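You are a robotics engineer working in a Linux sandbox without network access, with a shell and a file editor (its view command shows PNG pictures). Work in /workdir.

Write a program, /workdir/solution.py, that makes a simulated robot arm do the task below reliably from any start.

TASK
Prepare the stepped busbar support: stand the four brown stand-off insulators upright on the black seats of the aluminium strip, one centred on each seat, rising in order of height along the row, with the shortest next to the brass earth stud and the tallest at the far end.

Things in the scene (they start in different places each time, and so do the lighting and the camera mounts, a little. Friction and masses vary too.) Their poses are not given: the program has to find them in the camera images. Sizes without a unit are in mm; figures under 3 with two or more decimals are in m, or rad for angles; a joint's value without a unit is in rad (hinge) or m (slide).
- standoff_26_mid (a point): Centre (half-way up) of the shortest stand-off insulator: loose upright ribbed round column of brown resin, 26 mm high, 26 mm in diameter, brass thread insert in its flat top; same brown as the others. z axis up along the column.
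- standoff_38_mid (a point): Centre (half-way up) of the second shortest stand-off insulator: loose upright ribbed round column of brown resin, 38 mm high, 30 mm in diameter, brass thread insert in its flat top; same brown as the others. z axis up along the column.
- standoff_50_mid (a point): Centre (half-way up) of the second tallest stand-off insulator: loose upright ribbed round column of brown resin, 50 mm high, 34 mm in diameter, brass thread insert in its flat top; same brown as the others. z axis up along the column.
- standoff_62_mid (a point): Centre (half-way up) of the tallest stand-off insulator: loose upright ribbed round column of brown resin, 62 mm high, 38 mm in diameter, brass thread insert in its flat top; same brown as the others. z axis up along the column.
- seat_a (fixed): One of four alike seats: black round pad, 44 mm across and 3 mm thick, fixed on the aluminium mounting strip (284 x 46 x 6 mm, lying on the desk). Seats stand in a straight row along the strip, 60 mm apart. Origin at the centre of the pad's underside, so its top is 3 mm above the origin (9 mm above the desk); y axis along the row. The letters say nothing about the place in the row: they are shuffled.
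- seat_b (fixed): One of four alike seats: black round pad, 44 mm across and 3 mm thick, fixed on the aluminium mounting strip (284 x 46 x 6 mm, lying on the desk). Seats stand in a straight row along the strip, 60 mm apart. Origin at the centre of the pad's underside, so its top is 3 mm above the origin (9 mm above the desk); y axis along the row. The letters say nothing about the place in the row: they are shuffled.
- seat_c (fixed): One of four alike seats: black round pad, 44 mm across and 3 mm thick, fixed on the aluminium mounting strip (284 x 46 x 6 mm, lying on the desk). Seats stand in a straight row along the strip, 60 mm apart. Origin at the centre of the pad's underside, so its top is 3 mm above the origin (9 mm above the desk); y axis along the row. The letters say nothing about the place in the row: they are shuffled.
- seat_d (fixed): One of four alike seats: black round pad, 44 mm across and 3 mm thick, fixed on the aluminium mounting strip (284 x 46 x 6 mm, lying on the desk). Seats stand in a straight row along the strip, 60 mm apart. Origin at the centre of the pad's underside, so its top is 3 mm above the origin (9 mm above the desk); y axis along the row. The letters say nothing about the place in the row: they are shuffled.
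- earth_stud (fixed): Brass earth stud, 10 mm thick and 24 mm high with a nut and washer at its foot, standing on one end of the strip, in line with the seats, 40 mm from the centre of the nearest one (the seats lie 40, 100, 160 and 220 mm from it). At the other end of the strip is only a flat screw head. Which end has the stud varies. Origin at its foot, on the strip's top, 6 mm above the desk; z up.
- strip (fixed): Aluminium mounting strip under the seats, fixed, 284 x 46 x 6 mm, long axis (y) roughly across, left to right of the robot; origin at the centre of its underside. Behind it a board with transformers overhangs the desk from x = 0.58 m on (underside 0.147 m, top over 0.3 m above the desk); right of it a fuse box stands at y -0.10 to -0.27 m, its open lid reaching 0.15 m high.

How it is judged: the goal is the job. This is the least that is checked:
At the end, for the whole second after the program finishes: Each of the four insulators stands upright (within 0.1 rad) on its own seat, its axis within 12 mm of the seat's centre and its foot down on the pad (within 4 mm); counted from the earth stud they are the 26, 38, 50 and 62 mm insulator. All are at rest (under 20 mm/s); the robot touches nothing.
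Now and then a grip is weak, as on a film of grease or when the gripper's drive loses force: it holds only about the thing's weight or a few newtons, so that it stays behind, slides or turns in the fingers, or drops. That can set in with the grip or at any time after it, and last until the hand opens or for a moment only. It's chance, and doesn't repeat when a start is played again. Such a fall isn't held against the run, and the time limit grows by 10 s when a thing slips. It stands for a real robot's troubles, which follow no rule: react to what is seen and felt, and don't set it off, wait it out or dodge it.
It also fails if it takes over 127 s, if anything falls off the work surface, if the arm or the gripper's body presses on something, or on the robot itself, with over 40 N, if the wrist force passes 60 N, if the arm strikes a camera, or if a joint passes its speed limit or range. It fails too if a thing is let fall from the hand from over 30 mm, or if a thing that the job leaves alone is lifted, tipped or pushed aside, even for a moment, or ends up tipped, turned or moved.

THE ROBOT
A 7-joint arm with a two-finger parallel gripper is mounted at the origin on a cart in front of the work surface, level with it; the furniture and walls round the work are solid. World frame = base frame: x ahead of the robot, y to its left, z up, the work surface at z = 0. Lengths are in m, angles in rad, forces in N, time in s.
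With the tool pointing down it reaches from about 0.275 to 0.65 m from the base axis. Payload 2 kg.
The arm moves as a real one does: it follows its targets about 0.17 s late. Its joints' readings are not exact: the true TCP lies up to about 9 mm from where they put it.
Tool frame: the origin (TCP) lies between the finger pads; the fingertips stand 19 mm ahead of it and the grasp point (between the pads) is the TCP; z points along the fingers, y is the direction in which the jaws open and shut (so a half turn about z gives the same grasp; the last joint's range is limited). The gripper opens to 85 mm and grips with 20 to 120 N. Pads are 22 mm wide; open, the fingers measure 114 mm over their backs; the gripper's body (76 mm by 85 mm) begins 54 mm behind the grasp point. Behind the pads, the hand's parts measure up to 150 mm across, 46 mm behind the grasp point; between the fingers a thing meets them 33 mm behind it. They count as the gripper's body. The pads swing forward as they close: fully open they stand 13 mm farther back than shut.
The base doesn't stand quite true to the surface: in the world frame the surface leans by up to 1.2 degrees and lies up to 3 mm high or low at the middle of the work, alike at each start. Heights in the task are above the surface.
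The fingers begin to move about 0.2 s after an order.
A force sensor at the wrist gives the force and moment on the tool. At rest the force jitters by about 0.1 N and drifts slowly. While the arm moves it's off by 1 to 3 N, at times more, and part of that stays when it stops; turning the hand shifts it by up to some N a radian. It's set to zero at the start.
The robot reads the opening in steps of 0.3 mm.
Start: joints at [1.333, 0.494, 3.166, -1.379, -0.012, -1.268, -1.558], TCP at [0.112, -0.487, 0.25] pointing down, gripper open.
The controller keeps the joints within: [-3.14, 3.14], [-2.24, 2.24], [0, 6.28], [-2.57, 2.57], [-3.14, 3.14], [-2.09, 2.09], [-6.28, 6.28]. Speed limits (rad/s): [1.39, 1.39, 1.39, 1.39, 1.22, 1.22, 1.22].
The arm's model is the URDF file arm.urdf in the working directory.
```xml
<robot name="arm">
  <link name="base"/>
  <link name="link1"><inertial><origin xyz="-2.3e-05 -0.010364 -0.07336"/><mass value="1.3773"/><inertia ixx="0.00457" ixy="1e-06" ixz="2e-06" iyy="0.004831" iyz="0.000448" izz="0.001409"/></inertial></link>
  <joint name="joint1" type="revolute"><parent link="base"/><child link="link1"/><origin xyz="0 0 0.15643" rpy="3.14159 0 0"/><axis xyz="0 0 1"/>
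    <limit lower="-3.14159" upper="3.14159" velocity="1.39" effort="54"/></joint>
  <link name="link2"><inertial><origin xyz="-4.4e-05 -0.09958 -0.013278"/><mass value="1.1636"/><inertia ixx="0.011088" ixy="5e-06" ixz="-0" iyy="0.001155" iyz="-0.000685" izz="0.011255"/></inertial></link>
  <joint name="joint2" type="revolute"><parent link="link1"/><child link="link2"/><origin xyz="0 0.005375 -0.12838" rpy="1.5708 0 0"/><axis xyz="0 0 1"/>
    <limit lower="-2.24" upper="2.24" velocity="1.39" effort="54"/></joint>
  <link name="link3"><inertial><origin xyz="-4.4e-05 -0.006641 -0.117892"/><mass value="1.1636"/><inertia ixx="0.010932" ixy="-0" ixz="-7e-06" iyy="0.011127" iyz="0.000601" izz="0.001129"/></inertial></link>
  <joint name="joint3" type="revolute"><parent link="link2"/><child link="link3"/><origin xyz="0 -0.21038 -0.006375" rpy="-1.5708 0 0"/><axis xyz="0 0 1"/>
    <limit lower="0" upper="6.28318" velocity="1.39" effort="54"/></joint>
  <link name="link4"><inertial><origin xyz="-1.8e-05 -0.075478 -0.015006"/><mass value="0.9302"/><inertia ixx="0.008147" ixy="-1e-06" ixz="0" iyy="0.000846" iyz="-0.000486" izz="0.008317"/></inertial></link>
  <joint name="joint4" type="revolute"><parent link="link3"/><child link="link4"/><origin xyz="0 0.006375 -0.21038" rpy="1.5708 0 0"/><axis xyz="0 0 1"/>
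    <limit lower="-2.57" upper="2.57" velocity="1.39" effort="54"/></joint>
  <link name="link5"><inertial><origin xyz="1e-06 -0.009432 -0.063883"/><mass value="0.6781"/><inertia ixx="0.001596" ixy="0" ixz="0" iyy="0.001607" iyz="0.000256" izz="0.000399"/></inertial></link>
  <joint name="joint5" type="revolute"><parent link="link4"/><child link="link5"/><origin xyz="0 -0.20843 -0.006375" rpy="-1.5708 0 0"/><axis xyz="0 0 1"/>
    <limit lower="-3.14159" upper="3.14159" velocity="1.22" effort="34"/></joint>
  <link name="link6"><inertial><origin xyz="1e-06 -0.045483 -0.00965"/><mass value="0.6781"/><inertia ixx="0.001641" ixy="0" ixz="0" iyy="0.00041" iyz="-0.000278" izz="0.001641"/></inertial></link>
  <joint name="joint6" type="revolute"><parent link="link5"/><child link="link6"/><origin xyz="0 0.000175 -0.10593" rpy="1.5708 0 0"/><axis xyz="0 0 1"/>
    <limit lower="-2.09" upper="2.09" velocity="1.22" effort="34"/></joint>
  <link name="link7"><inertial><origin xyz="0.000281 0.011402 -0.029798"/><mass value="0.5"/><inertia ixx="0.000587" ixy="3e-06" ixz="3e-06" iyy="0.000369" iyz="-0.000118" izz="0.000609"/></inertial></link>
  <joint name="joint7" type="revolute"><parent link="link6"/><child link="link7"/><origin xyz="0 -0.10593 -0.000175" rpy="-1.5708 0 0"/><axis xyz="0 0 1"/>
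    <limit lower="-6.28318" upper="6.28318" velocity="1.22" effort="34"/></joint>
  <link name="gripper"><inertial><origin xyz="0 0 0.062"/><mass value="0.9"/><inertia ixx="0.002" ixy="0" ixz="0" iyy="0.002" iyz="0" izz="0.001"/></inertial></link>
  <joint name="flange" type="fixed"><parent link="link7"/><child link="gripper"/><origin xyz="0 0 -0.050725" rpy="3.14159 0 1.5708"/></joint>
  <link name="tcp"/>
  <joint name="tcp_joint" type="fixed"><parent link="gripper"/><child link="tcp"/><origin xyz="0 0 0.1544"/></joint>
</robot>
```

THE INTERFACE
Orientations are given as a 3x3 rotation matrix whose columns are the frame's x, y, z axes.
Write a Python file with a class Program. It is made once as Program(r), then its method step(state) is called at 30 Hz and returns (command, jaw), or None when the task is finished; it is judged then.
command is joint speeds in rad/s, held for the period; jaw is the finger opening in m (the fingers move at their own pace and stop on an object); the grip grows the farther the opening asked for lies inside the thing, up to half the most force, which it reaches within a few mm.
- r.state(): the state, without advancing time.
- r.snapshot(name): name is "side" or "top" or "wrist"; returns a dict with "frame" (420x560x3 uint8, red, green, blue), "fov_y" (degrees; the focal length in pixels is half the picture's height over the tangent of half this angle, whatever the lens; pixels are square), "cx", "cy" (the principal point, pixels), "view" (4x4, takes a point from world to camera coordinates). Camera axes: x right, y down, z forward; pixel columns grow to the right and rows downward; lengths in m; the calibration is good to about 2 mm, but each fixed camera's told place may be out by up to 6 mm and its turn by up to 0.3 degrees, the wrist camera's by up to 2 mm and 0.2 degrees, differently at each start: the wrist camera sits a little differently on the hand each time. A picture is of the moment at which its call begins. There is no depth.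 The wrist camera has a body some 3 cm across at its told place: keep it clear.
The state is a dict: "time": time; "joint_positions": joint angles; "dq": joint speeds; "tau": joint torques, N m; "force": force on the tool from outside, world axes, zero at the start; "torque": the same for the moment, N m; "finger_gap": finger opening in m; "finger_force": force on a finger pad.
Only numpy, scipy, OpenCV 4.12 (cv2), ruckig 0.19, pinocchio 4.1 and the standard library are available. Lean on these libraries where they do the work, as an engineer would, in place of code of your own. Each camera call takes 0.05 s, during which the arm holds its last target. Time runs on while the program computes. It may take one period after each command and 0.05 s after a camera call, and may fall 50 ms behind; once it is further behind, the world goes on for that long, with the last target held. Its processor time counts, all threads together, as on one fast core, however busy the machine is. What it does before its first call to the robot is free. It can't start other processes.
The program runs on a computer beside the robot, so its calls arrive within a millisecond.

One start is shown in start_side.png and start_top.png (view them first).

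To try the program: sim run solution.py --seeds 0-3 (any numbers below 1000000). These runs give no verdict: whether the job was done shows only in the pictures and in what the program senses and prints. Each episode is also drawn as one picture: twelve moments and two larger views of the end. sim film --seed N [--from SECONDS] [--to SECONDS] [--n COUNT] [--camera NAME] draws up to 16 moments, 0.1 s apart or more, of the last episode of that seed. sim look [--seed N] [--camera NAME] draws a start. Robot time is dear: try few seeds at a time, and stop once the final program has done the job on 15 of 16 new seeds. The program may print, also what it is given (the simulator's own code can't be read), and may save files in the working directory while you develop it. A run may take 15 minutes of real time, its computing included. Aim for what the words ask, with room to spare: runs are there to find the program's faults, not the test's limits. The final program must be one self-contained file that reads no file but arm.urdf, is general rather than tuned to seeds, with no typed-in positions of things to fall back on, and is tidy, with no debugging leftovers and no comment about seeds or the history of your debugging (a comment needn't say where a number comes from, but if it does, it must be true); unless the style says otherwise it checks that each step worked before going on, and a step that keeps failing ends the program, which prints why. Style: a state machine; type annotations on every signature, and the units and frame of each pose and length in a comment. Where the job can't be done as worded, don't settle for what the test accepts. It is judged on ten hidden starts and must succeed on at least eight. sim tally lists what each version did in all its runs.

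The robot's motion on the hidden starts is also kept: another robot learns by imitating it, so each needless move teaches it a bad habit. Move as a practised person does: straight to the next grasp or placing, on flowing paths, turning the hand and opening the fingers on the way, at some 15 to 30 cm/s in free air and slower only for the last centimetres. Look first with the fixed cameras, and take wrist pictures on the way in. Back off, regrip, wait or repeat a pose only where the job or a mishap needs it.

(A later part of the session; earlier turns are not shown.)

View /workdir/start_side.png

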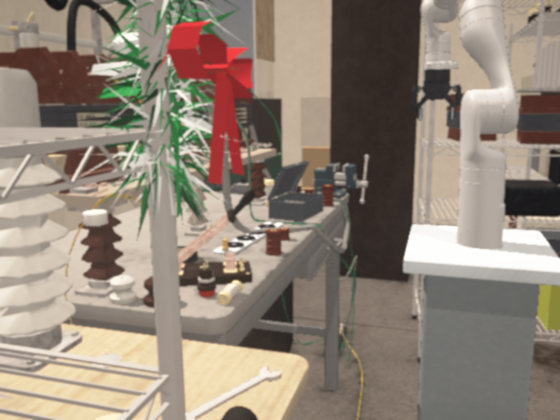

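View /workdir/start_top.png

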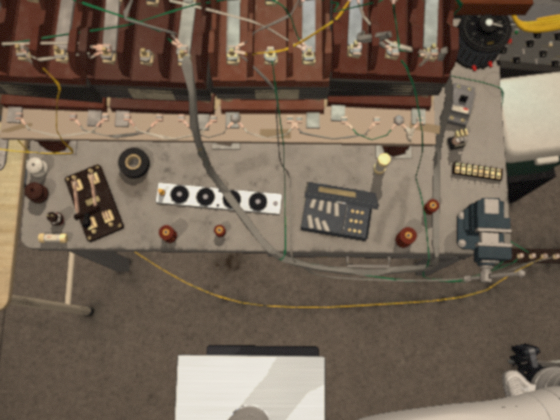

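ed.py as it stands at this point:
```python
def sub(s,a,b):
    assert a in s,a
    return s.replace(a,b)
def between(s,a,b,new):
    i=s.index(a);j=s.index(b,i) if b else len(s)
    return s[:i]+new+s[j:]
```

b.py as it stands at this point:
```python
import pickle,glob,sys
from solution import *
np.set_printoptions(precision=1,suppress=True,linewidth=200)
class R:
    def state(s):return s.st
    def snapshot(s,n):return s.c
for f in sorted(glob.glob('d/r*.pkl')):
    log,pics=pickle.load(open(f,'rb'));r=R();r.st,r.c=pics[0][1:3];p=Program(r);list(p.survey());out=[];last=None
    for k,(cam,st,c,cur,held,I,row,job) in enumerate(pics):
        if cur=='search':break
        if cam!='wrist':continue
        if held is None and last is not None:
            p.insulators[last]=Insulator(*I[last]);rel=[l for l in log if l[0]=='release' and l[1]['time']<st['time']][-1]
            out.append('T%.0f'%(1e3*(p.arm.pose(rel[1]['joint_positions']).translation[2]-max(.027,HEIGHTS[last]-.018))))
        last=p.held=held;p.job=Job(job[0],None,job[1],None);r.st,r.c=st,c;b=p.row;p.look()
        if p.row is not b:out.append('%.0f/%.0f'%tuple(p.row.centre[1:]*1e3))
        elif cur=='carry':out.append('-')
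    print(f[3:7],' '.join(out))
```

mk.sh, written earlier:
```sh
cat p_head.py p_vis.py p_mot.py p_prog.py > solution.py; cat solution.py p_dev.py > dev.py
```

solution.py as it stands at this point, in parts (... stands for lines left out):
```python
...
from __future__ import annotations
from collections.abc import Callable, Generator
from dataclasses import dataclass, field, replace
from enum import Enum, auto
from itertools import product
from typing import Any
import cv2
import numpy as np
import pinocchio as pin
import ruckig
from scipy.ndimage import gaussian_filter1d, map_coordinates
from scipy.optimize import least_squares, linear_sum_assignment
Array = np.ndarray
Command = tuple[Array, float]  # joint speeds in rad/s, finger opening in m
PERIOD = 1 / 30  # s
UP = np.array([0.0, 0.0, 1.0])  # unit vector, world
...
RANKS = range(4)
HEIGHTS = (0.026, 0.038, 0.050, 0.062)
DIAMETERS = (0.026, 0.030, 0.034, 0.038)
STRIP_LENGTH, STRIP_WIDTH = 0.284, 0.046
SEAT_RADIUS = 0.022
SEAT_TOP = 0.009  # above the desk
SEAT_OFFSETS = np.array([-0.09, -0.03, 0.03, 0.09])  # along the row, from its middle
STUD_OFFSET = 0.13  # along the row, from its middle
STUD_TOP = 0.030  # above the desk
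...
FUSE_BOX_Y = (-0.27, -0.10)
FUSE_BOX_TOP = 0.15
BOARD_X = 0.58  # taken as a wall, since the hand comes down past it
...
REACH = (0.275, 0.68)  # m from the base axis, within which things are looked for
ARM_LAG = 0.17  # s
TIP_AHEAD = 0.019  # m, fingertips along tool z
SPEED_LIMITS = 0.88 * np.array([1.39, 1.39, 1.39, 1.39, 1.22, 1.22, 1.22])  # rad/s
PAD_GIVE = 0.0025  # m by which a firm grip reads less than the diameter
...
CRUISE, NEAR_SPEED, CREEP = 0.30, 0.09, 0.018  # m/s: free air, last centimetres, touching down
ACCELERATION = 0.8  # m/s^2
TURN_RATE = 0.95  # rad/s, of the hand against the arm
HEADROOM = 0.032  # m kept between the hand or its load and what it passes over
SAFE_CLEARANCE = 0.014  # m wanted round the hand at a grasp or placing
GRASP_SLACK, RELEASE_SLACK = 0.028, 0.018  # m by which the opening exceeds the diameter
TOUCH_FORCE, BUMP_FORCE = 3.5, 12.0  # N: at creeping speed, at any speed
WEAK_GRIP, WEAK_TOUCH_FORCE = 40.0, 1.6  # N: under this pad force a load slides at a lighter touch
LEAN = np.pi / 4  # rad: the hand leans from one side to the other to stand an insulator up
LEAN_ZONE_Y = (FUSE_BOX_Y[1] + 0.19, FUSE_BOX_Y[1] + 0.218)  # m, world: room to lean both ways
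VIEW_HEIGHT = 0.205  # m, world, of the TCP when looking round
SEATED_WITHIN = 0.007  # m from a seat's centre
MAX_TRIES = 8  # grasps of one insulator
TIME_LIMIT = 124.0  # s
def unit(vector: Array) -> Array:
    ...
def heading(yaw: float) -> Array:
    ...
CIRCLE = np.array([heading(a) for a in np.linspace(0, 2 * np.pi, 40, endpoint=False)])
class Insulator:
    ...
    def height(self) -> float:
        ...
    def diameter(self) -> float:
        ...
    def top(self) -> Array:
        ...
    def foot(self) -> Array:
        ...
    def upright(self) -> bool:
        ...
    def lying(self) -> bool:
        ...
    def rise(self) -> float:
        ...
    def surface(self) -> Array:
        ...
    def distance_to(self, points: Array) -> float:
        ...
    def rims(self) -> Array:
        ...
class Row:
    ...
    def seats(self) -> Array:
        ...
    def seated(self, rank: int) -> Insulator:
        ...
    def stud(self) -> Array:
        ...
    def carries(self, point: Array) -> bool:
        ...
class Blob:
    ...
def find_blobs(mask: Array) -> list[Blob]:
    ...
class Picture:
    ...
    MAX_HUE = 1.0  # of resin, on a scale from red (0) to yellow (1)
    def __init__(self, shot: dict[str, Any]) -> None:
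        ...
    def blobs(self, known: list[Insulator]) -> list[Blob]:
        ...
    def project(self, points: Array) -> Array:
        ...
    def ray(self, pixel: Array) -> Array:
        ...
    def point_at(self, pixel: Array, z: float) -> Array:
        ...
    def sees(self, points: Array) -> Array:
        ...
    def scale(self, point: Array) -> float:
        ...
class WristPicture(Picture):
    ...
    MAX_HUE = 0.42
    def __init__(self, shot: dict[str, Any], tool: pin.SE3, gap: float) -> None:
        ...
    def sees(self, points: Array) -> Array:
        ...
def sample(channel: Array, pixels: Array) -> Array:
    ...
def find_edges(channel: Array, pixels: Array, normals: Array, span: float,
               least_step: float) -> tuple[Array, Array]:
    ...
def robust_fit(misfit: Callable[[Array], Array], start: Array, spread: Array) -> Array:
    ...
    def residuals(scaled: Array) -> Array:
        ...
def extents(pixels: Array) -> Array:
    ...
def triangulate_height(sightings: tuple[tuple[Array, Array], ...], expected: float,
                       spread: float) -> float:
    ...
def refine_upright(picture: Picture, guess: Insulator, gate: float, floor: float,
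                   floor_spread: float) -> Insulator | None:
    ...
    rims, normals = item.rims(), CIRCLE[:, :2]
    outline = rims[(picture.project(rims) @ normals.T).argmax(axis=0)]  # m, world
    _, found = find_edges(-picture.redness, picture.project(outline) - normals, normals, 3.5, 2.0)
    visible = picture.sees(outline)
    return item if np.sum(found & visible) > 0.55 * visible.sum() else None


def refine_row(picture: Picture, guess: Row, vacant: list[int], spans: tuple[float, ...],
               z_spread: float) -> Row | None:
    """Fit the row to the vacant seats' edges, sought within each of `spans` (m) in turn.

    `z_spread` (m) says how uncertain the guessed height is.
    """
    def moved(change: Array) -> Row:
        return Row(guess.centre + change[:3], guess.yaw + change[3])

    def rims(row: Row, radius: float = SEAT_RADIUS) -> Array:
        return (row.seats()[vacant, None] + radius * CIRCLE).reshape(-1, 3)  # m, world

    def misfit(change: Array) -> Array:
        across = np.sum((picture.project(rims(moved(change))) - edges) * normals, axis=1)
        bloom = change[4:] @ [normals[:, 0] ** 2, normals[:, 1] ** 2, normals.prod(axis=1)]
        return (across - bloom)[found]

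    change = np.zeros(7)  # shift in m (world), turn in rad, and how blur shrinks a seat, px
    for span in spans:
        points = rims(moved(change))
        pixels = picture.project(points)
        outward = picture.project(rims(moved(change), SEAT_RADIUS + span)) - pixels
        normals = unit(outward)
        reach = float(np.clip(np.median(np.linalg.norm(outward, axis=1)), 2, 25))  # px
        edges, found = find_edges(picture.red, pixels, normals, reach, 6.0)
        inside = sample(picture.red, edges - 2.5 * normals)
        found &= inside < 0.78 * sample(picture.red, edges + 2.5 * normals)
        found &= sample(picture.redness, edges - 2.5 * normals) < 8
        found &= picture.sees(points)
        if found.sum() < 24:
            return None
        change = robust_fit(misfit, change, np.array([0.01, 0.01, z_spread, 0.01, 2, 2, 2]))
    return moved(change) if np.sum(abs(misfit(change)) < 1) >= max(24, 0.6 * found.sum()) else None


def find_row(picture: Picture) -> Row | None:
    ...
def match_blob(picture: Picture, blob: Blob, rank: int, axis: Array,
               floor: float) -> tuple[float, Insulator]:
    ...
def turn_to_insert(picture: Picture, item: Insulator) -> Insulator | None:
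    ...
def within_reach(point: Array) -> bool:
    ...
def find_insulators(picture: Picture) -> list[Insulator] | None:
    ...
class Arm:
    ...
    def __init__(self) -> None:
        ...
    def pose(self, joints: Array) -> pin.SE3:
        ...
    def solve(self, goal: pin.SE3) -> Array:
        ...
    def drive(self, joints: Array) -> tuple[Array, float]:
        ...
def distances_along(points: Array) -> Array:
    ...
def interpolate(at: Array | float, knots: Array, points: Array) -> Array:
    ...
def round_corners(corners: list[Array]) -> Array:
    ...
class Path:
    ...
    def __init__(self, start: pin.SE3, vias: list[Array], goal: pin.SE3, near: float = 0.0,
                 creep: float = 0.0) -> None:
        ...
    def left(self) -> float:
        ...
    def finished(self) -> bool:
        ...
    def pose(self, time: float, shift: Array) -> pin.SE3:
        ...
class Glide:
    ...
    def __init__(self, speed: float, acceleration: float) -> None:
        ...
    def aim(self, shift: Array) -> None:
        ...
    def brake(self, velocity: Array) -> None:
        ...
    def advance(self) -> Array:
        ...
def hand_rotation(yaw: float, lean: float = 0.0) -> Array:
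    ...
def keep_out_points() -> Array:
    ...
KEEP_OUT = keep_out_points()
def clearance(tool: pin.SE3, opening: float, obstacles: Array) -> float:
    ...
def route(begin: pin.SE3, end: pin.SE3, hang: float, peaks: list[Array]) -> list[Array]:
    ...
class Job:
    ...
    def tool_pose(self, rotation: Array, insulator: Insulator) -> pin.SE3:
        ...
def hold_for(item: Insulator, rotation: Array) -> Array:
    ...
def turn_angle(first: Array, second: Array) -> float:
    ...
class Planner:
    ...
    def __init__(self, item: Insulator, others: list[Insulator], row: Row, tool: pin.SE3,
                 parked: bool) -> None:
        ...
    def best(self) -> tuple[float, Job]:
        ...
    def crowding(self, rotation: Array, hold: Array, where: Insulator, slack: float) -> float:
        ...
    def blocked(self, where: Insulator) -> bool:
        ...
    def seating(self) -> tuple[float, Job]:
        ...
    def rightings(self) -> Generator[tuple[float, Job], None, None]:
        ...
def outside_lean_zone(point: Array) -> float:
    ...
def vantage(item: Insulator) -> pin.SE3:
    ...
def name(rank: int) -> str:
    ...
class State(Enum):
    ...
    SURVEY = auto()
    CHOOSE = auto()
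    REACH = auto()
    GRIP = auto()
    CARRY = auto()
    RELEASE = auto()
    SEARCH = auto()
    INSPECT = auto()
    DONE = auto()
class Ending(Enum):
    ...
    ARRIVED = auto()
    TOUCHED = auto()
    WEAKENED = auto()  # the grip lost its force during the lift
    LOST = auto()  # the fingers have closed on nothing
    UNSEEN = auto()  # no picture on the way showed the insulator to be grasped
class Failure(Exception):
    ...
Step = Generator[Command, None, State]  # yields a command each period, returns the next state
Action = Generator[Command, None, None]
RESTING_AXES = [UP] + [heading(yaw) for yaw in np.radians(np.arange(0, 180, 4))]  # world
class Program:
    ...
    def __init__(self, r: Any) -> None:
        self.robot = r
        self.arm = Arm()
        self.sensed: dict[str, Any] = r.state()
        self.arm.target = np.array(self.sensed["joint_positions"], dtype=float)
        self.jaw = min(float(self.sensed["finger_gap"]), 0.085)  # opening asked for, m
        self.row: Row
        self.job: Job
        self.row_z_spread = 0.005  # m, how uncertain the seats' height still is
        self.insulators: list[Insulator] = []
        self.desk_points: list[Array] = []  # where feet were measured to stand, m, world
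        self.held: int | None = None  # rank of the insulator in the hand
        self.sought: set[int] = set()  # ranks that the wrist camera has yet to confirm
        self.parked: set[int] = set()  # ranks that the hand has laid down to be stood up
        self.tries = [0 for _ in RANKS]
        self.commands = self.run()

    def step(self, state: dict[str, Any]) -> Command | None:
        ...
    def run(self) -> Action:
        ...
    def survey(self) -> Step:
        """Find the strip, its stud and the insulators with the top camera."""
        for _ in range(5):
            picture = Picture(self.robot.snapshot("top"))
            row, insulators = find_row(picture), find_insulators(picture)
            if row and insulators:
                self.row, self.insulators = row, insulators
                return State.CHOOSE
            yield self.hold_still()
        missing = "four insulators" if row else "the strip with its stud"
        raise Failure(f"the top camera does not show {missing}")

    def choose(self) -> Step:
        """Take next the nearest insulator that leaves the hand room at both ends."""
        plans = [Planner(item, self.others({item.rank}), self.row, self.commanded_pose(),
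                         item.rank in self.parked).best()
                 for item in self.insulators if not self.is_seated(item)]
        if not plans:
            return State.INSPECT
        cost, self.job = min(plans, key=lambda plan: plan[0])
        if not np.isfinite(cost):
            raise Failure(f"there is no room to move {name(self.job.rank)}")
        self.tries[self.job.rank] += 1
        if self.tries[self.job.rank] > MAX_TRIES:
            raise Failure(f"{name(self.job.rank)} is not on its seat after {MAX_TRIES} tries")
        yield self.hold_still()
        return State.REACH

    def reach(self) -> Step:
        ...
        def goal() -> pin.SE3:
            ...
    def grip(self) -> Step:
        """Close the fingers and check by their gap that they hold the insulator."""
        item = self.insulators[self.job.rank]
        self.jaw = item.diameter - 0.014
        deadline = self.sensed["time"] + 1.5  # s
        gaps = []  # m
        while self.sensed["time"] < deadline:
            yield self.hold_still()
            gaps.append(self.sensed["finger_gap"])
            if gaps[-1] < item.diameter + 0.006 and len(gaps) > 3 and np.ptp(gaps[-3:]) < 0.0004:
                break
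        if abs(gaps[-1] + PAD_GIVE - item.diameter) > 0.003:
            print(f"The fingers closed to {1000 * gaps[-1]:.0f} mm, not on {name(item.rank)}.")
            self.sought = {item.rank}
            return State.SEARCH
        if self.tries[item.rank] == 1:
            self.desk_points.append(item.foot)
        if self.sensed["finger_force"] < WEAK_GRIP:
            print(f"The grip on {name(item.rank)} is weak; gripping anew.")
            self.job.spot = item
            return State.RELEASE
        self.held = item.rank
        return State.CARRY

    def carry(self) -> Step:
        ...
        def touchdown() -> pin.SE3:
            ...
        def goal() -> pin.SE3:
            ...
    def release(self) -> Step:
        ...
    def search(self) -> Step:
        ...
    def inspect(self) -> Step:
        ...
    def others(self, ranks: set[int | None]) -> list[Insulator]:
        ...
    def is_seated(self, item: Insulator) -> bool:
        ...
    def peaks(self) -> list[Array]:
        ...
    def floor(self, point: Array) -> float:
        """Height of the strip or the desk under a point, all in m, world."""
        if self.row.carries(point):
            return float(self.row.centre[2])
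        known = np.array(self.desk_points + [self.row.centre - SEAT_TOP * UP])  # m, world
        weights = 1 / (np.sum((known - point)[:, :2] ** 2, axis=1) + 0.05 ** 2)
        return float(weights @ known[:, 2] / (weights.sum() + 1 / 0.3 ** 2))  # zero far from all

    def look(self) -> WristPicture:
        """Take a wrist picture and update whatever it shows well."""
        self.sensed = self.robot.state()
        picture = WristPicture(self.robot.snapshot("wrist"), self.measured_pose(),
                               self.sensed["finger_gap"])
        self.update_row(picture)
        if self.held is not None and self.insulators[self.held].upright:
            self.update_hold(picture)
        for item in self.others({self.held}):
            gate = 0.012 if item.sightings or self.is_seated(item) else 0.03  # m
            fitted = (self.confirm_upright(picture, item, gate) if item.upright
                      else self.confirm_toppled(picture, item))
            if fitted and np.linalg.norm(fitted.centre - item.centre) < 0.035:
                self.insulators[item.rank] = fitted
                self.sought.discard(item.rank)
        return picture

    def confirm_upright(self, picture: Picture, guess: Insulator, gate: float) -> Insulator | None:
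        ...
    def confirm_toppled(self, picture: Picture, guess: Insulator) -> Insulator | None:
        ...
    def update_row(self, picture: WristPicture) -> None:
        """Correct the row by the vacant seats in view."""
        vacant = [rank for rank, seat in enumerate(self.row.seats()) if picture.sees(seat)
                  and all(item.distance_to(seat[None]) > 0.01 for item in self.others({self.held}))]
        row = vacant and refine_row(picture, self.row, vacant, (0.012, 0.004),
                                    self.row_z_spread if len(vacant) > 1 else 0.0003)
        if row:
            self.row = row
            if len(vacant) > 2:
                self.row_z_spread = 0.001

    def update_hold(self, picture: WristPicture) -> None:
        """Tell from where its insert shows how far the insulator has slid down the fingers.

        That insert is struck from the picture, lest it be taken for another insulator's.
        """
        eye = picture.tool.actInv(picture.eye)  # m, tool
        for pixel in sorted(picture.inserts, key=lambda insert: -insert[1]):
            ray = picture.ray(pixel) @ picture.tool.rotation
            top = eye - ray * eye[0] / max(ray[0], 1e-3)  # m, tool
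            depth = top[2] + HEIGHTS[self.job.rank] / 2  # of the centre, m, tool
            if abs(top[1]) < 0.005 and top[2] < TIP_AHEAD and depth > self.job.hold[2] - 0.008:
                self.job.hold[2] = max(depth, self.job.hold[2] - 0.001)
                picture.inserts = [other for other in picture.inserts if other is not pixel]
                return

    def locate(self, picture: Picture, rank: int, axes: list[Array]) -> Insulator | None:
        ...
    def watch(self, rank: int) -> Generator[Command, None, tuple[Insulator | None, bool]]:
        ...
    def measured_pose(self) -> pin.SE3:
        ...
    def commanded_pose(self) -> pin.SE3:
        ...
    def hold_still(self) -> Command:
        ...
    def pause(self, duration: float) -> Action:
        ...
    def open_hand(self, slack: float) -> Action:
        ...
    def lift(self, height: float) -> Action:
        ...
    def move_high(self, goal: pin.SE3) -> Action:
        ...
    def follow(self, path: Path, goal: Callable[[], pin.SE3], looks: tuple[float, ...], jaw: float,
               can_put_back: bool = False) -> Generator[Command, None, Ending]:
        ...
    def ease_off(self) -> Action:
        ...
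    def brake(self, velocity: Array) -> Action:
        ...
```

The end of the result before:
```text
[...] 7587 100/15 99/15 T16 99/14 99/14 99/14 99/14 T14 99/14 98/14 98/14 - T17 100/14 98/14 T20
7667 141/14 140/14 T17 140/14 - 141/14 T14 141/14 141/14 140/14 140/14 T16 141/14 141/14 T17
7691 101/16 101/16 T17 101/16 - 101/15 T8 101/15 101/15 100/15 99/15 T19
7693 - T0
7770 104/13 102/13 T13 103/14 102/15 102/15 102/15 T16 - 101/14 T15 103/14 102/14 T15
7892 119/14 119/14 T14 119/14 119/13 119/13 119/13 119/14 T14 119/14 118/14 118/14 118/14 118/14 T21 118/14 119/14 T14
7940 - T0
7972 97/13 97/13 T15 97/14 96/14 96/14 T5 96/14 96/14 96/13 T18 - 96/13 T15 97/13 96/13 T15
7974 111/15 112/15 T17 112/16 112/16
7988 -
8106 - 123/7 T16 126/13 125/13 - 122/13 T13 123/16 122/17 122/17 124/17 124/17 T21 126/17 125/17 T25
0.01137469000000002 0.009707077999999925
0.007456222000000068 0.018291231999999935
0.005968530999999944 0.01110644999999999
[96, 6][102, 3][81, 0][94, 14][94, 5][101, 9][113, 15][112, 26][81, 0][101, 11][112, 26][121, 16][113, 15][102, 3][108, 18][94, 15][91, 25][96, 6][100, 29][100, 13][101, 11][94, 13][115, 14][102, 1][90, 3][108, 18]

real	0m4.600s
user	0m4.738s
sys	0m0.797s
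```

```bash
cd /workdir; cat > c.py <<'E'
import pickle,solution
from solution import *
A=Arm();log,pics=pickle.load(open('d/r81066107.pkl','rb'));o=[]
fe=solution.find_edges;rf=solution.robust_fit;rec=[]
def f(ch,px,*a):
    r=fe(ch,px,*a);rec.append((px,*r));return r
def g(m,*a):
    c=rf(m,*a);print((c*[1e3,1e3,1e3,1,1,1,1]).round(2),len(m(c)),(abs(m(c))<1).sum());return c
solution.find_edges=f;solution.robust_fit=g
for k in(4,5):
    cam,st,c,cur,held,I,row,job=pics[k];P=WristPicture(c,A.pose(st['joint_positions']),st['finger_gap']);rec.clear();row=Row(*row)
    print(row,refine_row(P,row,[r for r in RANKS if P.sees(row.seats()[r])],(.012,.004),.005))
    for px,e,fo in rec:
        im=cv2.resize(c['frame'][:230,230:380,::-1],None,fx=3,fy=3)
        for u in px:cv2.circle(im,tuple(((u-[230,0]+.5)*3).astype(int)),1,(255,0,0),-1)
        for u in e[fo]:cv2.circle(im,tuple(((u-[230,0]+.5)*3).astype(int)),2,(0,0,255),-1)
        o.append(im)
cv2.imwrite('m.png',np.hstack(o))
E
python3 c.py
```

View /workdir/m.png

```text
[ 1.2   2.05 -1.97  0.    0.69 -1.38 -0.75] 48 13
[ 1.74  2.9  -2.09  0.    0.66 -1.36 -0.81] 24 11
Row(centre=array([0.49762174, 0.10827607, 0.00900178]), yaw=np.float64(-1.6621414322284318)) None
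[ 2.47  8.19 -1.79  0.    4.98 -8.17 -3.72] 73 28
[-1.45 14.72 -1.6   0.    2.39  1.01 -0.36] 44 36
Row(centre=array([0.49762174, 0.10827607, 0.00900178]), yaw=np.float64(-1.6621414322284318)) Row(centre=array([0.49617596, 0.12299116, 0.00739842]), yaw=np.float64(-1.6576716738455306))
```

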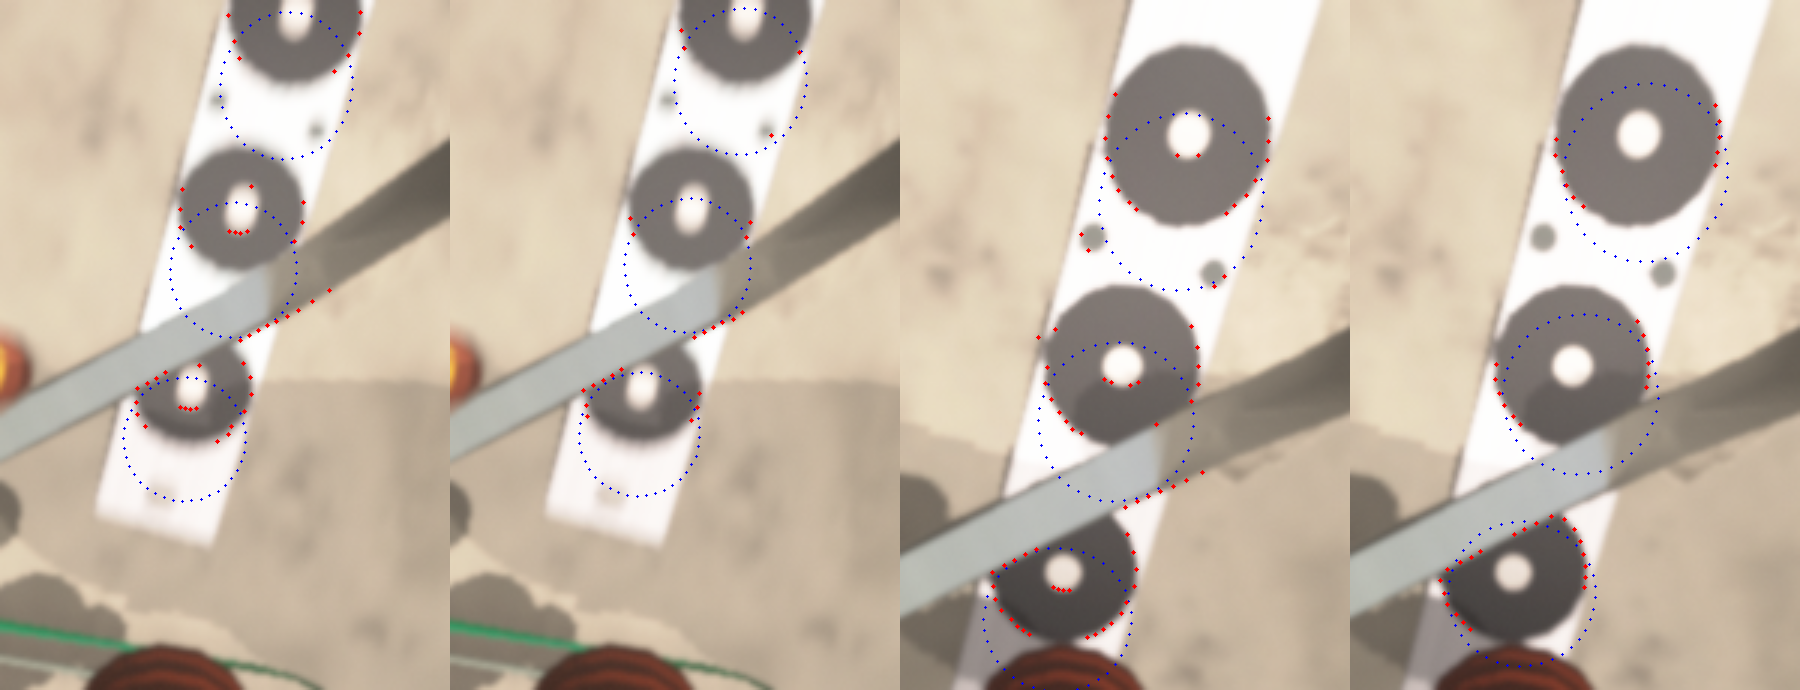

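```bash
cd /workdir; python3 - <<'E'
from ed import *
s=open('p_vis.py').read()
s=sub(s,"def refine_row(",'''def slide_row(picture: Picture, guess: Row, vacant: list[int], span: float) -> Row:
    """Shift the row by up to `span` m to where its vacant seats' rims have most contrast."""
    steps = np.arange(-span, span + 0.001, 0.003)  # m
    shifts = np.array(list(product(steps, steps, [0.0])))  # m, world
    centres = guess.seats()[vacant, None] + shifts[:, None, None]  # m, world
    inner, outer = (centres + (SEAT_RADIUS + side) * CIRCLE[::2] for side in (-0.004, 0.003))
    dark, light = (sample(picture.red, picture.project(ring)) + 1 for ring in (inner, outer))
    contrast = np.clip(np.log(light / dark), -0.5, 0.5) * picture.sees(outer)
    return Row(guess.centre + shifts[contrast.sum(axis=(1, 2)).argmax()], guess.yaw)


def refine_row(''')
s=sub(s,"0.01, 2, 2, 2]","0.01, 1, 1, 1]")
open('p_vis.py','w').write(s)
s=open('p_prog.py').read()
s=sub(s,"self.row_z_spread = 0.005  # m, how uncertain the seats' height still is","self.row_fixes = 0  # wrist pictures that have shown two seats or more")
s=between(s,"        row = vacant and refine_row","    def update_hold",'''        rough = self.row_fixes < 2
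        if len(vacant) < (2 if rough else 1):
            return
        z_spread = 0.006 if rough else 0.0015 if len(vacant) > 1 else 0.0003  # m
        guess = slide_row(picture, self.row, vacant, 0.024 if rough else 0.006)
        row = refine_row(picture, guess, vacant, (0.007, 0.004), z_spread)
        if row:
            self.row = row
            self.row_fixes += len(vacant) > 1

''')
s=sub(s,'''            self.desk_points.append(item.foot)
''','''            self.note_first_grasp(item)
''')
s=sub(s,"    def look(self)",'''    def note_first_grasp(self, item: Insulator) -> None:
        """Learn the desk's height from an insulator, and from the very first the top camera's error."""
        if not self.desk_points and not self.row_fixes:
            self.row.centre = self.row.centre + (item.foot - self.surveyed[item.rank]) * [1, 1, 0]
        self.desk_points.append(item.foot)

    def look(self)''').replace("from an insulator, and from the very first the top camera's error.","from an insulator; from the first, the top camera's error.")
s=sub(s,"        self.desk_points: list","        self.surveyed: list[Array] = []  # where the top camera saw their feet, m, world\n        self.desk_points: list")
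s=sub(s,"= row, insulators\n","= row, insulators\n                self.surveyed = [item.foot for item in insulators]\n")
s=sub(s,"else 0.03  # m\n            fitted","else 0.035  # m\n            fitted").replace("item.centre) < 0.035:","item.centre) < 0.04:")
s=sub(s,'''        self.tries[self.job.rank] += 1
        if self.tries[self.job.rank] > MAX_TRIES:
            raise Failure(f"{name(self.job.rank)} is not on its seat after {MAX_TRIES} tries")
''','''        rank = self.job.rank
        if self.tries[rank] >= MAX_TRIES:
            raise Failure(f"{name(rank)} is not on its seat after {MAX_TRIES} tries")
        if self.tries[rank]:
            print(f"Taking {name(rank)} again: it does not stand centred on its seat.")
        self.tries[rank] += 1
''')
open('p_prog.py','w').write(s)
E
sh mk.sh; python3 b.py; python3 -m pyflakes solution.py; awk 'length>100' solution.py; sim run dev.py --seeds 100; sed -n 1,420p solution.py
```

```text
6576 128/15 127/17 T18 127/18 127/18 126/18 126/18 127/18 T16 127/18 127/19 126/19 126/19 127/18 T18 127/18 126/18 T19
6648 116/15 115/15 T18 115/15 114/15 - - T19 116/15 115/15 T16 116/15 116/15 T16
6725 96/15 95/16 T18 95/15 95/16
6980 107/16 107/17 T16 107/17 107/17 108/15 107/17 T17 107/17 106/17 106/17 107/17 T16 107/17 106/17 T18
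7285 148/15 148/15 T16 148/16 148/16 148/15 T16 148/17 148/15 147/15 T20 149/15 148/15 T20
7333 119/12
7496 127/16 126/17 T15 126/17 126/15 - 126/16 T15 126/17 125/18 125/18 126/17 T17 125/17 126/17 126/17 - T17 126/17 125/17 T18
7587 100/15 99/15 T16 99/14 99/14 99/14 99/15 T14 99/15 98/15 98/15 - T17 100/15 98/15 T20
7667 141/15 140/14 T17 140/14 - 141/14 T14 141/14 141/14 140/14 140/14 T16 141/14 141/14 T17
7691 101/16 101/16 T17 101/16 - 101/15 T8 101/14 101/14 100/14 99/14 T19
7693 - T0
7770 104/13 102/13 T13 102/14 102/15 102/15 102/15 T16 - 101/13 T15 103/13 102/13 T15
7892 119/14 119/14 T14 119/14 119/13 119/13 119/13 119/14 T14 119/13 118/13 118/13 118/13 118/13 T21 119/13 119/13 T14
7940 - T0
7972 97/13 97/13 T15 97/14 96/14 96/13 T5 96/13 96/14 96/13 T18 - 96/12 T15 97/12 96/12 T15
7974 112/17 112/16 T17 112/16 112/16
7988 -
8106 127/14 124/11 T16 126/14 125/14 - 122/13 T13 123/18 122/18 122/18 124/16 124/16 T21 126/16 125/16 T25
seed 100: ran (34.2 s)
  peaks (forces smoothed over 0.04 s; joint_speed as a share of its limit): {'wrist_N': 10.19, 'joint_speed': 0.78}
  printed:
    0.1 choose>REACH rank 3 at [ 485.6 -381.2   31. ] yaw (10, 0)->(10, 0) spot None
    2.9 grip>CARRY gap 35.7 F 60 foot [ 491.1 -362.7    1.4] hold [ 0.  0. 13.]
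    6.2 carry>RELEASE err [0.  0.1 6.7] hold [ 0.  0. 11.] f [-3.1  0.2 11.8] F 61 row [495.4 123.6  11.6]
    6.5 choose>REACH rank 2 at [396.  228.7  25. ] yaw (11, 0)->(11, 0) spot None
    9.0 grip>CARRY gap 31.7 F 59 foot [389.8 239.7   8.3] hold [0. 0. 7.]
    11.1 carry>RELEASE err [-0.1 -0.1  5.1] hold [0. 0. 5.] f [-2.8 -0.4  9.3] F 60 row [496.4 121.3  13.2]
    11.4 choose>REACH rank 0 at [419.5  27.5  19.6] yaw (58, 0)->(42, 0) spot None
    13.8 grip>CARRY gap 22.6 F 59 foot [417.4  26.3   6.8] hold [ 0.  0. 14.]
    16.0 carry>RELEASE err [ 0.1 -0.   4.9] hold [ 0.   0.  12.3] f [-1.6 -0.6  7.6] F 59 row [494.9 125.   17. ]
    16.3 choose>REACH rank 1 at [ 412.4 -350.1   19.7] yaw (50, 0)->(26, 0) spot None
    20.3 grip>CARRY gap 27.7 F 58 foot [ 409.6 -351.3   -2.9] hold [0. 0. 8.]
    The grip on the 38 mm insulator gave way in the lift; putting it back.
    21.2 carry>CARRY err [  0.8  -0.6 158.5] hold [0. 0. 8.] f [-0.9 -0.8  0.8] F 16 row [494.9 125.   17. ]
    23.1 carry>RELEASE err [ 0.1 -0.1  0.7] hold [0. 0. 7.] f [0.5 0.6 2.1] F 16 row [494.9 125.   17. ]
    Taking the 38 mm insulator again: it does not stand centred on its seat.
    23.4 choose>REACH rank 1 at [ 409.7 -351.4   16.1] yaw (50, 0)->(26, 0) spot None
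    24.2 grip>CARRY gap 27.5 F 59 foot [ 410.2 -352.7   -1.7] hold [0. 0. 8.]
    The grip on the 38 mm insulator gave way in the lift; putting it back.
    24.6 carry>CARRY err [-0.2  0.2 20.2] hold [0. 0. 8.] f [-0.5  0.9 -0.6] F 9 row [494.9 125.   17. ]
    26.3 carry>RELEASE err [ 0.8 -0.5 -7.6] hold [0.  0.  8.4] f [-0.1 -0.   7.5] F 10 row [494.9 125.   17. ]
    Taking the 38 mm insulator again: it does not stand centred on its seat.
    26.6 choose>REACH rank 1 at [ 411.  -353.2   17.3] yaw (50, 0)->(26, 0) spot None
    27.4 grip>CARRY gap 27.7 F 59 foot [ 410.8 -353.9   -1.7] hold [0. 0. 8.]
    31.2 carry>RELEASE err [ 0.1 -0.1 -1. ] hold [0.  0.  8.5] f [-1.2 -0.6  7.4] F 59 row [494.9 125.7  16.9]
    32.9 inspect>DONE [ 1.3 -0.9  0.2] [-0.6  0.9  0. ] [ 0.7 -6.1  0.4] [ 0.2 -3.6 -0.1]set()
    Done: all four insulators were seen standing on their seats.
    log 81066107
seed 100 drawn, picture: /workdir/pics/film_38_100.png
1 run
"""Stand four insulators on the seats of a strip, rising in height away from the earth stud.

The top camera finds everything roughly, wrist pictures taken on the way in correct each
grasp and placing, and the force sensor tells when a foot is down. An insulator that slips
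out of the hand is looked for, stood up if it has toppled, and grasped again.

Lengths are in m, angles in rad, forces in N, times in s and picture coordinates in px.
Poses are in the world frame unless a comment names the tool frame.
"""
from __future__ import annotations

from collections.abc import Callable, Generator
from dataclasses import dataclass, field, replace
from enum import Enum, auto
from itertools import product
from typing import Any

import cv2
import numpy as np
import pinocchio as pin
import ruckig
from scipy.ndimage import gaussian_filter1d, map_coordinates
from scipy.optimize import least_squares, linear_sum_assignment

Array = np.ndarray
Command = tuple[Array, float]  # joint speeds in rad/s, finger opening in m

PERIOD = 1 / 30  # s
UP = np.array([0.0, 0.0, 1.0])  # unit vector, world

# The parts, m. Insulators are indexed by rank, shortest first.
RANKS = range(4)
HEIGHTS = (0.026, 0.038, 0.050, 0.062)
DIAMETERS = (0.026, 0.030, 0.034, 0.038)
STRIP_LENGTH, STRIP_WIDTH = 0.284, 0.046
SEAT_RADIUS = 0.022
SEAT_TOP = 0.009  # above the desk
SEAT_OFFSETS = np.array([-0.09, -0.03, 0.03, 0.09])  # along the row, from its middle
STUD_OFFSET = 0.13  # along the row, from its middle
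STUD_TOP = 0.030  # above the desk

# Keep-out zones named in the task, m, world.
FUSE_BOX_Y = (-0.27, -0.10)
FUSE_BOX_TOP = 0.15
BOARD_X = 0.58  # taken as a wall, since the hand comes down past it

# The robot.
REACH = (0.275, 0.68)  # m from the base axis, within which things are looked for
ARM_LAG = 0.17  # s
TIP_AHEAD = 0.019  # m, fingertips along tool z
SPEED_LIMITS = 0.88 * np.array([1.39, 1.39, 1.39, 1.39, 1.22, 1.22, 1.22])  # rad/s
PAD_GIVE = 0.0025  # m by which a firm grip reads less than the diameter

# Motion.
CRUISE, NEAR_SPEED, CREEP = 0.30, 0.09, 0.018  # m/s: free air, last centimetres, touching down
ACCELERATION = 0.8  # m/s^2
TURN_RATE = 0.95  # rad/s, of the hand against the arm
HEADROOM = 0.032  # m kept between the hand or its load and what it passes over
SAFE_CLEARANCE = 0.014  # m wanted round the hand at a grasp or placing
GRASP_SLACK, RELEASE_SLACK = 0.028, 0.018  # m by which the opening exceeds the diameter
TOUCH_FORCE, BUMP_FORCE = 3.5, 12.0  # N: at creeping speed, at any speed
WEAK_GRIP, WEAK_TOUCH_FORCE = 40.0, 1.6  # N: under this pad force a load slides at a lighter touch
LEAN = np.pi / 4  # rad: the hand leans from one side to the other to stand an insulator up
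LEAN_ZONE_Y = (FUSE_BOX_Y[1] + 0.19, FUSE_BOX_Y[1] + 0.218)  # m, world: room to lean both ways
VIEW_HEIGHT = 0.205  # m, world, of the TCP when looking round

SEATED_WITHIN = 0.007  # m from a seat's centre
MAX_TRIES = 8  # grasps of one insulator
TIME_LIMIT = 124.0  # s


# ---------------------------------------------------------------- things in the scene

def unit(vector: Array) -> Array:
    """Vectors scaled to length one."""
    return vector / np.maximum(np.linalg.norm(vector, axis=-1, keepdims=True), 1e-12)


def heading(yaw: float) -> Array:
    """Level unit vector (world) at `yaw` rad from the x axis."""
    return np.array([np.cos(yaw), np.sin(yaw), 0.0])


CIRCLE = np.array([heading(a) for a in np.linspace(0, 2 * np.pi, 40, endpoint=False)])


@dataclass
class Insulator:
    """What is believed of one insulator."""

    rank: int
    centre: Array  # m, world
    axis: Array = field(default_factory=UP.copy)  # unit vector from foot to top, world
    sightings: tuple[tuple[Array, Array], ...] = ()  # of its insert: eye (m) and direction, world

    @property
    def height(self) -> float:
        """Length from foot to top, m."""
        return HEIGHTS[self.rank]

    @property
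    def diameter(self) -> float:
        """Diameter over the ribs, m."""
        return DIAMETERS[self.rank]

    @property
    def top(self) -> Array:
        """Centre of the top face, m, world."""
        return self.centre + self.axis * self.height / 2

    @property
    def foot(self) -> Array:
        """Centre of the bottom face, m, world."""
        return self.centre - self.axis * self.height / 2

    @property
    def upright(self) -> bool:
        """Whether it stands on its foot."""
        return bool(self.axis[2] > 0.9)

    @property
    def lying(self) -> bool:
        """Whether it lies on its side."""
        return bool(abs(self.axis[2]) < 0.5)

    @property
    def rise(self) -> float:
        """Height of its centre above what it rests on, m."""
        return (self.diameter if self.lying else self.height) / 2

    def surface(self) -> Array:
        """Points all over its side, m, world."""
        return np.linspace(*np.split(self.rims()[::2], 2), 4).reshape(-1, 3)

    def distance_to(self, points: Array) -> float:
        """Least distance (m) of the points (m, world) from it."""
        along = (points - self.centre) @ self.axis
        across = np.linalg.norm(points - self.centre - along[:, None] * self.axis, axis=1)
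        return float(np.maximum(abs(along) - self.height / 2, across - self.diameter / 2).min())

    def rims(self) -> Array:
        """Points round both end faces, m, world."""
        x, y, z = self.axis
        yaw = np.arctan2(y, x)
        c, s = np.cos(yaw), np.sin(yaw)
        across = np.array([[-s, c, 0.0], [-z * c, -z * s, np.hypot(x, y)]])
        ring = CIRCLE[:, :2] @ across * self.diameter / 2
        return np.vstack([self.top + ring, self.foot + ring])


@dataclass
class Row:
    """The row of seats."""

    centre: Array  # m, world, level with the seats' tops
    yaw: float  # rad, world, of the direction leading away from the stud

    def seats(self) -> Array:
        """Centres of the seats' tops in order of rank, m, world."""
        return self.centre + SEAT_OFFSETS[:, None] * heading(self.yaw)

    def seated(self, rank: int) -> Insulator:
        """An insulator as it should end up."""
        return Insulator(rank, self.seats()[rank] + HEIGHTS[rank] / 2 * UP)

    def stud(self) -> Array:
        """Tip of the earth stud, m, world."""
        return self.centre - STUD_OFFSET * heading(self.yaw) + (STUD_TOP - SEAT_TOP) * UP

    def carries(self, point: Array) -> bool:
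        """Whether a point (m, world) is over the strip."""
        offset = point - self.centre
        return bool(abs(offset @ heading(self.yaw)) < STRIP_LENGTH / 2
                    and abs(offset @ heading(self.yaw + np.pi / 2)) < STRIP_WIDTH / 2)


# ---------------------------------------------------------------- vision

@dataclass
class Blob:
    """A patch of brown resin in a picture."""

    contour: Array  # px
    centre: Array  # px
    area: float  # px^2
    inserts: list[Array]  # px, centres of the round holes that thread inserts leave in it


def find_blobs(mask: Array) -> list[Blob]:
    """The patches of a mask, each with its round holes."""
    contours, tree = cv2.findContours(np.uint8(mask), cv2.RETR_CCOMP, cv2.CHAIN_APPROX_SIMPLE)
    blobs, holes = {}, []
    for index, contour in enumerate(contours):
        moments = cv2.moments(contour)
        area = moments["m00"]
        if area < 8:
            continue
        centre = np.array([moments["m10"], moments["m01"]]) / area
        parent = tree[0, index, 3]
        if parent < 0:
            blobs[index] = Blob(contour[:, 0].astype(float), centre, area, [])
        elif 4 * np.pi * area > 0.6 * cv2.arcLength(contour, True) ** 2:
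            holes.append((parent, centre, area))
    for parent, centre, area in holes:
        if area > 0.01 * blobs[parent].area:
            blobs[parent].inserts.append(centre)
    return list(blobs.values())


class Picture:
    """A camera frame with its calibration."""

    MAX_HUE = 1.0  # of resin, on a scale from red (0) to yellow (1)

    def __init__(self, shot: dict[str, Any]) -> None:
        self.red, self.green, self.blue = cv2.split(shot["frame"].astype(np.float32))
        self.view = np.asarray(shot["view"])  # world to camera, m
        self.focal = self.red.shape[0] / 2 / np.tan(np.radians(shot["fov_y"]) / 2)  # px
        self.principal = np.array([shot["cx"], shot["cy"]])  # px
        self.eye = -self.view[:3, :3].T @ self.view[:3, 3]  # m, world
        tint = np.median(self.red[::8, ::8] / (self.green[::8, ::8] + 0.01))
        self.redness = self.red - np.float32(np.clip(tint, 1.0, 1.2)) * self.green
        self.brown = ((self.redness > 0.18 * self.green + 6)
                      & (self.green - self.blue < self.MAX_HUE * (self.red - self.blue)))
        self.brass = ((self.red > 1.6 * self.blue + 5)
                      & (self.green - self.blue >= 0.42 * (self.red - self.blue)))
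        # Where motion blur has broken the brown round an insert, its grey bore still shows.
        rings, bores = ([insert for blob in find_blobs(mask) for insert in blob.inserts]
                        for mask in (self.brown, self.brown | self.brass))  # px
        self.inserts = rings + [bore for bore in bores
                                if all(np.linalg.norm(bore - ring) > 10 for ring in rings)]  # px

    def blobs(self, known: list[Insulator]) -> list[Blob]:
        """The brown patches, apart from those of the known insulators."""
        mask = self.brown.astype(np.uint8)
        for item in known:
            if self.sees(item.rims()).any():
                outline = cv2.convexHull(np.int32(self.project(item.rims()).round()))
                cv2.fillConvexPoly(mask, outline, 0)
                cv2.polylines(mask, [outline], True, 0, 3)
        return find_blobs(mask)

    def project(self, points: Array) -> Array:
        """Pixels of points given in m, world."""
        local = points @ self.view[:3, :3].T + self.view[:3, 3]
        return self.focal * local[..., :2] / np.maximum(local[..., 2:], 1e-3) + self.principal

    def ray(self, pixel: Array) -> Array:
        """Direction (world) of the line of sight through a pixel."""
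        return np.append((pixel - self.principal) / self.focal, 1.0) @ self.view[:3, :3]

    def point_at(self, pixel: Array, z: float) -> Array:
        """The point (m, world) seen at a pixel, given its height z (m, world)."""
        ray = self.ray(pixel)
        return self.eye + ray * (z - self.eye[2]) / ray[2]

    def sees(self, points: Array) -> Array:
        """Which of the points (m, world) are in view."""
        pixels = self.project(points)
        return np.all((pixels > 6) & (pixels < np.array(self.red.shape[::-1]) - 7), axis=-1)

    def scale(self, point: Array) -> float:
        """Size of a pixel (m) at a point (m, world)."""
        return float(np.linalg.norm(point - self.eye) / self.focal)


class WristPicture(Picture):
    """A picture in which the hand hides part of the view."""

    MAX_HUE = 0.42

    def __init__(self, shot: dict[str, Any], tool: pin.SE3, gap: float) -> None:
        super().__init__(shot)
        self.tool = tool  # TCP pose, m, world
        self.gap = gap  # finger opening, m

    def sees(self, points: Array) -> Array:
        """Which of the points (m, world) are in view and not behind the hand."""
        eye = self.tool.actInv(self.eye)  # m, tool
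        rays = (points - self.eye) @ self.tool.rotation
        at_tips = eye + rays * (TIP_AHEAD - eye[2]) / rays[..., 2:]  # m, tool
        behind_finger = (at_tips[..., 0] > -0.015) & (abs(at_tips[..., 1]) > self.gap / 2 - 0.003)
        behind_palm = at_tips[..., 0] > 0.034
        return super().sees(points) & ~behind_finger & ~behind_palm


def sample(channel: Array, pixels: Array) -> Array:
    """A channel's values, interpolated at the pixels."""
    return map_coordinates(channel, [pixels[..., 1], pixels[..., 0]], order=1, mode="nearest")


def find_edges(channel: Array, pixels: Array, normals: Array, span: float,
               least_step: float) -> tuple[Array, Array]:
    """The steepest rise within `span` px along each normal: its pixel, and if it is an edge."""
    steps = np.arange(-span - 1, span + 1.01, 0.25)  # px
    profiles = sample(channel, pixels[:, None] + steps[:, None] * normals[:, None])
    slopes = 4 * gaussian_filter1d(profiles, 3.0, axis=1, order=1, mode="nearest")
    offsets = steps[slopes.argmax(axis=1)]
    found = (slopes.max(axis=1) > least_step) & (abs(offsets) < span)
    return pixels + offsets[:, None] * normals, found


def robust_fit(misfit: Callable[[Array], Array], start: Array, spread: Array) -> Array:
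    """Parameters that minimise a misfit in px, heedless of outliers; expected 0 +- `spread`."""
    def residuals(scaled: Array) -> Array:
        errors = misfit(scaled * spread)
        return np.concatenate([np.sign(errors) * np.sqrt(np.log1p(errors ** 2)), scaled])

    return least_squares(residuals, start / spread, method="lm", ftol=3e-4, x_scale=1.0,
                         max_nfev=90).x * spread


def extents(pixels: Array) -> Array:
    """How far the pixels reach in each direction of CIRCLE, px."""
    return (pixels @ CIRCLE[:, :2].T).max(axis=0)


def triangulate_height(sightings: tuple[tuple[Array, Array], ...], expected: float,
                       spread: float) -> float:
    """Height (m, world) at which lines of sight meet, given it is `expected` +- `spread` m."""
    noise = 0.0007  # m by which a line of sight misses
    rows = [(np.eye(3) - np.outer(ray, ray)) / noise for _, ray in sightings]
    sides = [row @ eye for row, (eye, _) in zip(rows, sightings)]
    point = np.linalg.lstsq(np.vstack(rows + [UP / spread]), np.append(sides, expected / spread),
                            rcond=None)[0]
    return float(np.clip(point[2], expected - 2 * spread, expected + 2 * spread))


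def refine_upright(picture: Picture, guess: Insulator, gate: float, floor: float,
                   floor_spread: float) -> Insulator | None:
    """Find a standing insulator by its insert, within `gate` m of the guess; check its outline.

    Its foot is expected at the height `floor` +- `floor_spread` (m, world).
    """
    if not picture.inserts or not picture.sees(guess.top):
        return None
    misses = [np.linalg.norm(picture.point_at(pixel, guess.top[2]) - guess.top)
              for pixel in picture.inserts]  # m
    if min(misses) > gate:
        return None
    pixel = picture.inserts[int(np.argmin(misses))]
    earlier = guess.sightings[-3:] if min(misses) < 0.008 else ()
    sightings = (*earlier, (picture.eye, unit(picture.ray(pixel))))
    top = picture.point_at(pixel, triangulate_height(sightings, floor + guess.height, floor_spread))
    item = Insulator(guess.rank, top - guess.height / 2 * UP, UP, sightings)

    rims, normals = item.rims(), CIRCLE[:, :2]
    outline = rims[(picture.project(rims) @ normals.T).argmax(axis=0)]  # m, world
    _, found = find_edges(-picture.redness, picture.project(outline) - normals, normals, 3.5, 2.0)
    visible = picture.sees(outline)
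    return item if np.sum(found & visible) > 0.55 * visible.sum() else None


def slide_row(picture: Picture, guess: Row, vacant: list[int], span: float) -> Row:
    """Shift the row by up to `span` m to where its vacant seats' rims have most contrast."""
    steps = np.arange(-span, span + 0.001, 0.003)  # m
    shifts = np.array(list(product(steps, steps, [0.0])))  # m, world
    centres = guess.seats()[vacant, None] + shifts[:, None, None]  # m, world
    inner, outer = (centres + (SEAT_RADIUS + side) * CIRCLE[::2] for side in (-0.004, 0.003))
    dark, light = (sample(picture.red, picture.project(ring)) + 1 for ring in (inner, outer))
    contrast = np.clip(np.log(light / dark), -0.5, 0.5) * picture.sees(outer)
    return Row(guess.centre + shifts[contrast.sum(axis=(1, 2)).argmax()], guess.yaw)


def refine_row(picture: Picture, guess: Row, vacant: list[int], spans: tuple[float, ...],
               z_spread: float) -> Row | None:
    """Fit the row to the vacant seats' edges, sought within each of `spans` (m) in turn.

    `z_spread` (m) says how uncertain the guessed height is.
    """
    def moved(change: Array) -> Row:
        return Row(guess.centre + change[:3], guess.yaw + change[3])

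    def rims(row: Row, radius: float = SEAT_RADIUS) -> Array:
        return (row.seats()[vacant, None] + radius * CIRCLE).reshape(-1, 3)  # m, world

    def misfit(change: Array) -> Array:
        across = np.sum((picture.project(rims(moved(change))) - edges) * normals, axis=1)
        bloom = change[4:] @ [normals[:, 0] ** 2, normals[:, 1] ** 2, normals.prod(axis=1)]
        return (across - bloom)[found]

    change = np.zeros(7)  # shift in m (world), turn in rad, and how blur shrinks a seat, px
    for span in spans:
        points = rims(moved(change))
        pixels = picture.project(points)
        outward = picture.project(rims(moved(change), SEAT_RADIUS + span)) - pixels
        normals = unit(outward)
        reach = float(np.clip(np.median(np.linalg.norm(outward, axis=1)), 2, 25))  # px
        edges, found = find_edges(picture.red, pixels, normals, reach, 6.0)
        inside = sample(picture.red, edges - 2.5 * normals)
        found &= inside < 0.78 * sample(picture.red, edges + 2.5 * normals)
        found &= sample(picture.redness, edges - 2.5 * normals) < 8
        found &= picture.sees(points)
        if found.sum() < 24:
            return None
        change = robust_fit(misfit, change, np.array([0.01, 0.01, z_spread, 0.01, 1, 1, 1]))
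    return moved(change) if np.sum(abs(misfit(change)) < 1) >= max(24, 0.6 * found.sum()) else None


def find_row(picture: Picture) -> Row | None:
    """Find the strip in a top picture by its pattern of seats, and the end with the stud."""
    cell = 0.002  # m per cell of the plan view
    xs, ys = np.arange(REACH[0], REACH[1], cell), np.arange(-0.5, 0.5, cell)  # m, world
    grid = np.stack(np.broadcast_arrays(xs[:, None], ys, SEAT_TOP), axis=-1)
    plan = sample(picture.green, picture.project(grid))
    dx, dy = np.mgrid[-30:31, -75:76] * cell  # m, world, from the strip's middle
    best, row = 0.35, None
    for yaw in np.pi / 2 + np.linspace(-0.32, 0.32, 17):
        along, across = dx * np.cos(yaw) + dy * np.sin(yaw), dy * np.cos(yaw) - dx * np.sin(yaw)
        pattern = np.float32((abs(along) < STRIP_LENGTH / 2) & (abs(across) < STRIP_WIDTH / 2))
        for offset in SEAT_OFFSETS:
            pattern[np.hypot(along - offset, across) < SEAT_RADIUS] = -1.3
        _, score, _, (j, i) = cv2.minMaxLoc(cv2.matchTemplate(plan, pattern, cv2.TM_CCOEFF_NORMED))
        if score > best:
            best, row = score, Row(grid[i + dx.shape[0] // 2, j + dx.shape[1] // 2], yaw)
    row = row and refine_row(picture, row, list(RANKS), (0.006,), 1e-4)
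    if row is None:
        return None
    choices = (row, Row(row.centre, row.yaw - np.pi))
    patch = np.vstack([0.002 * CIRCLE, 0.005 * CIRCLE]) - 0.008 * UP  # m, world, from a stud's tip
```

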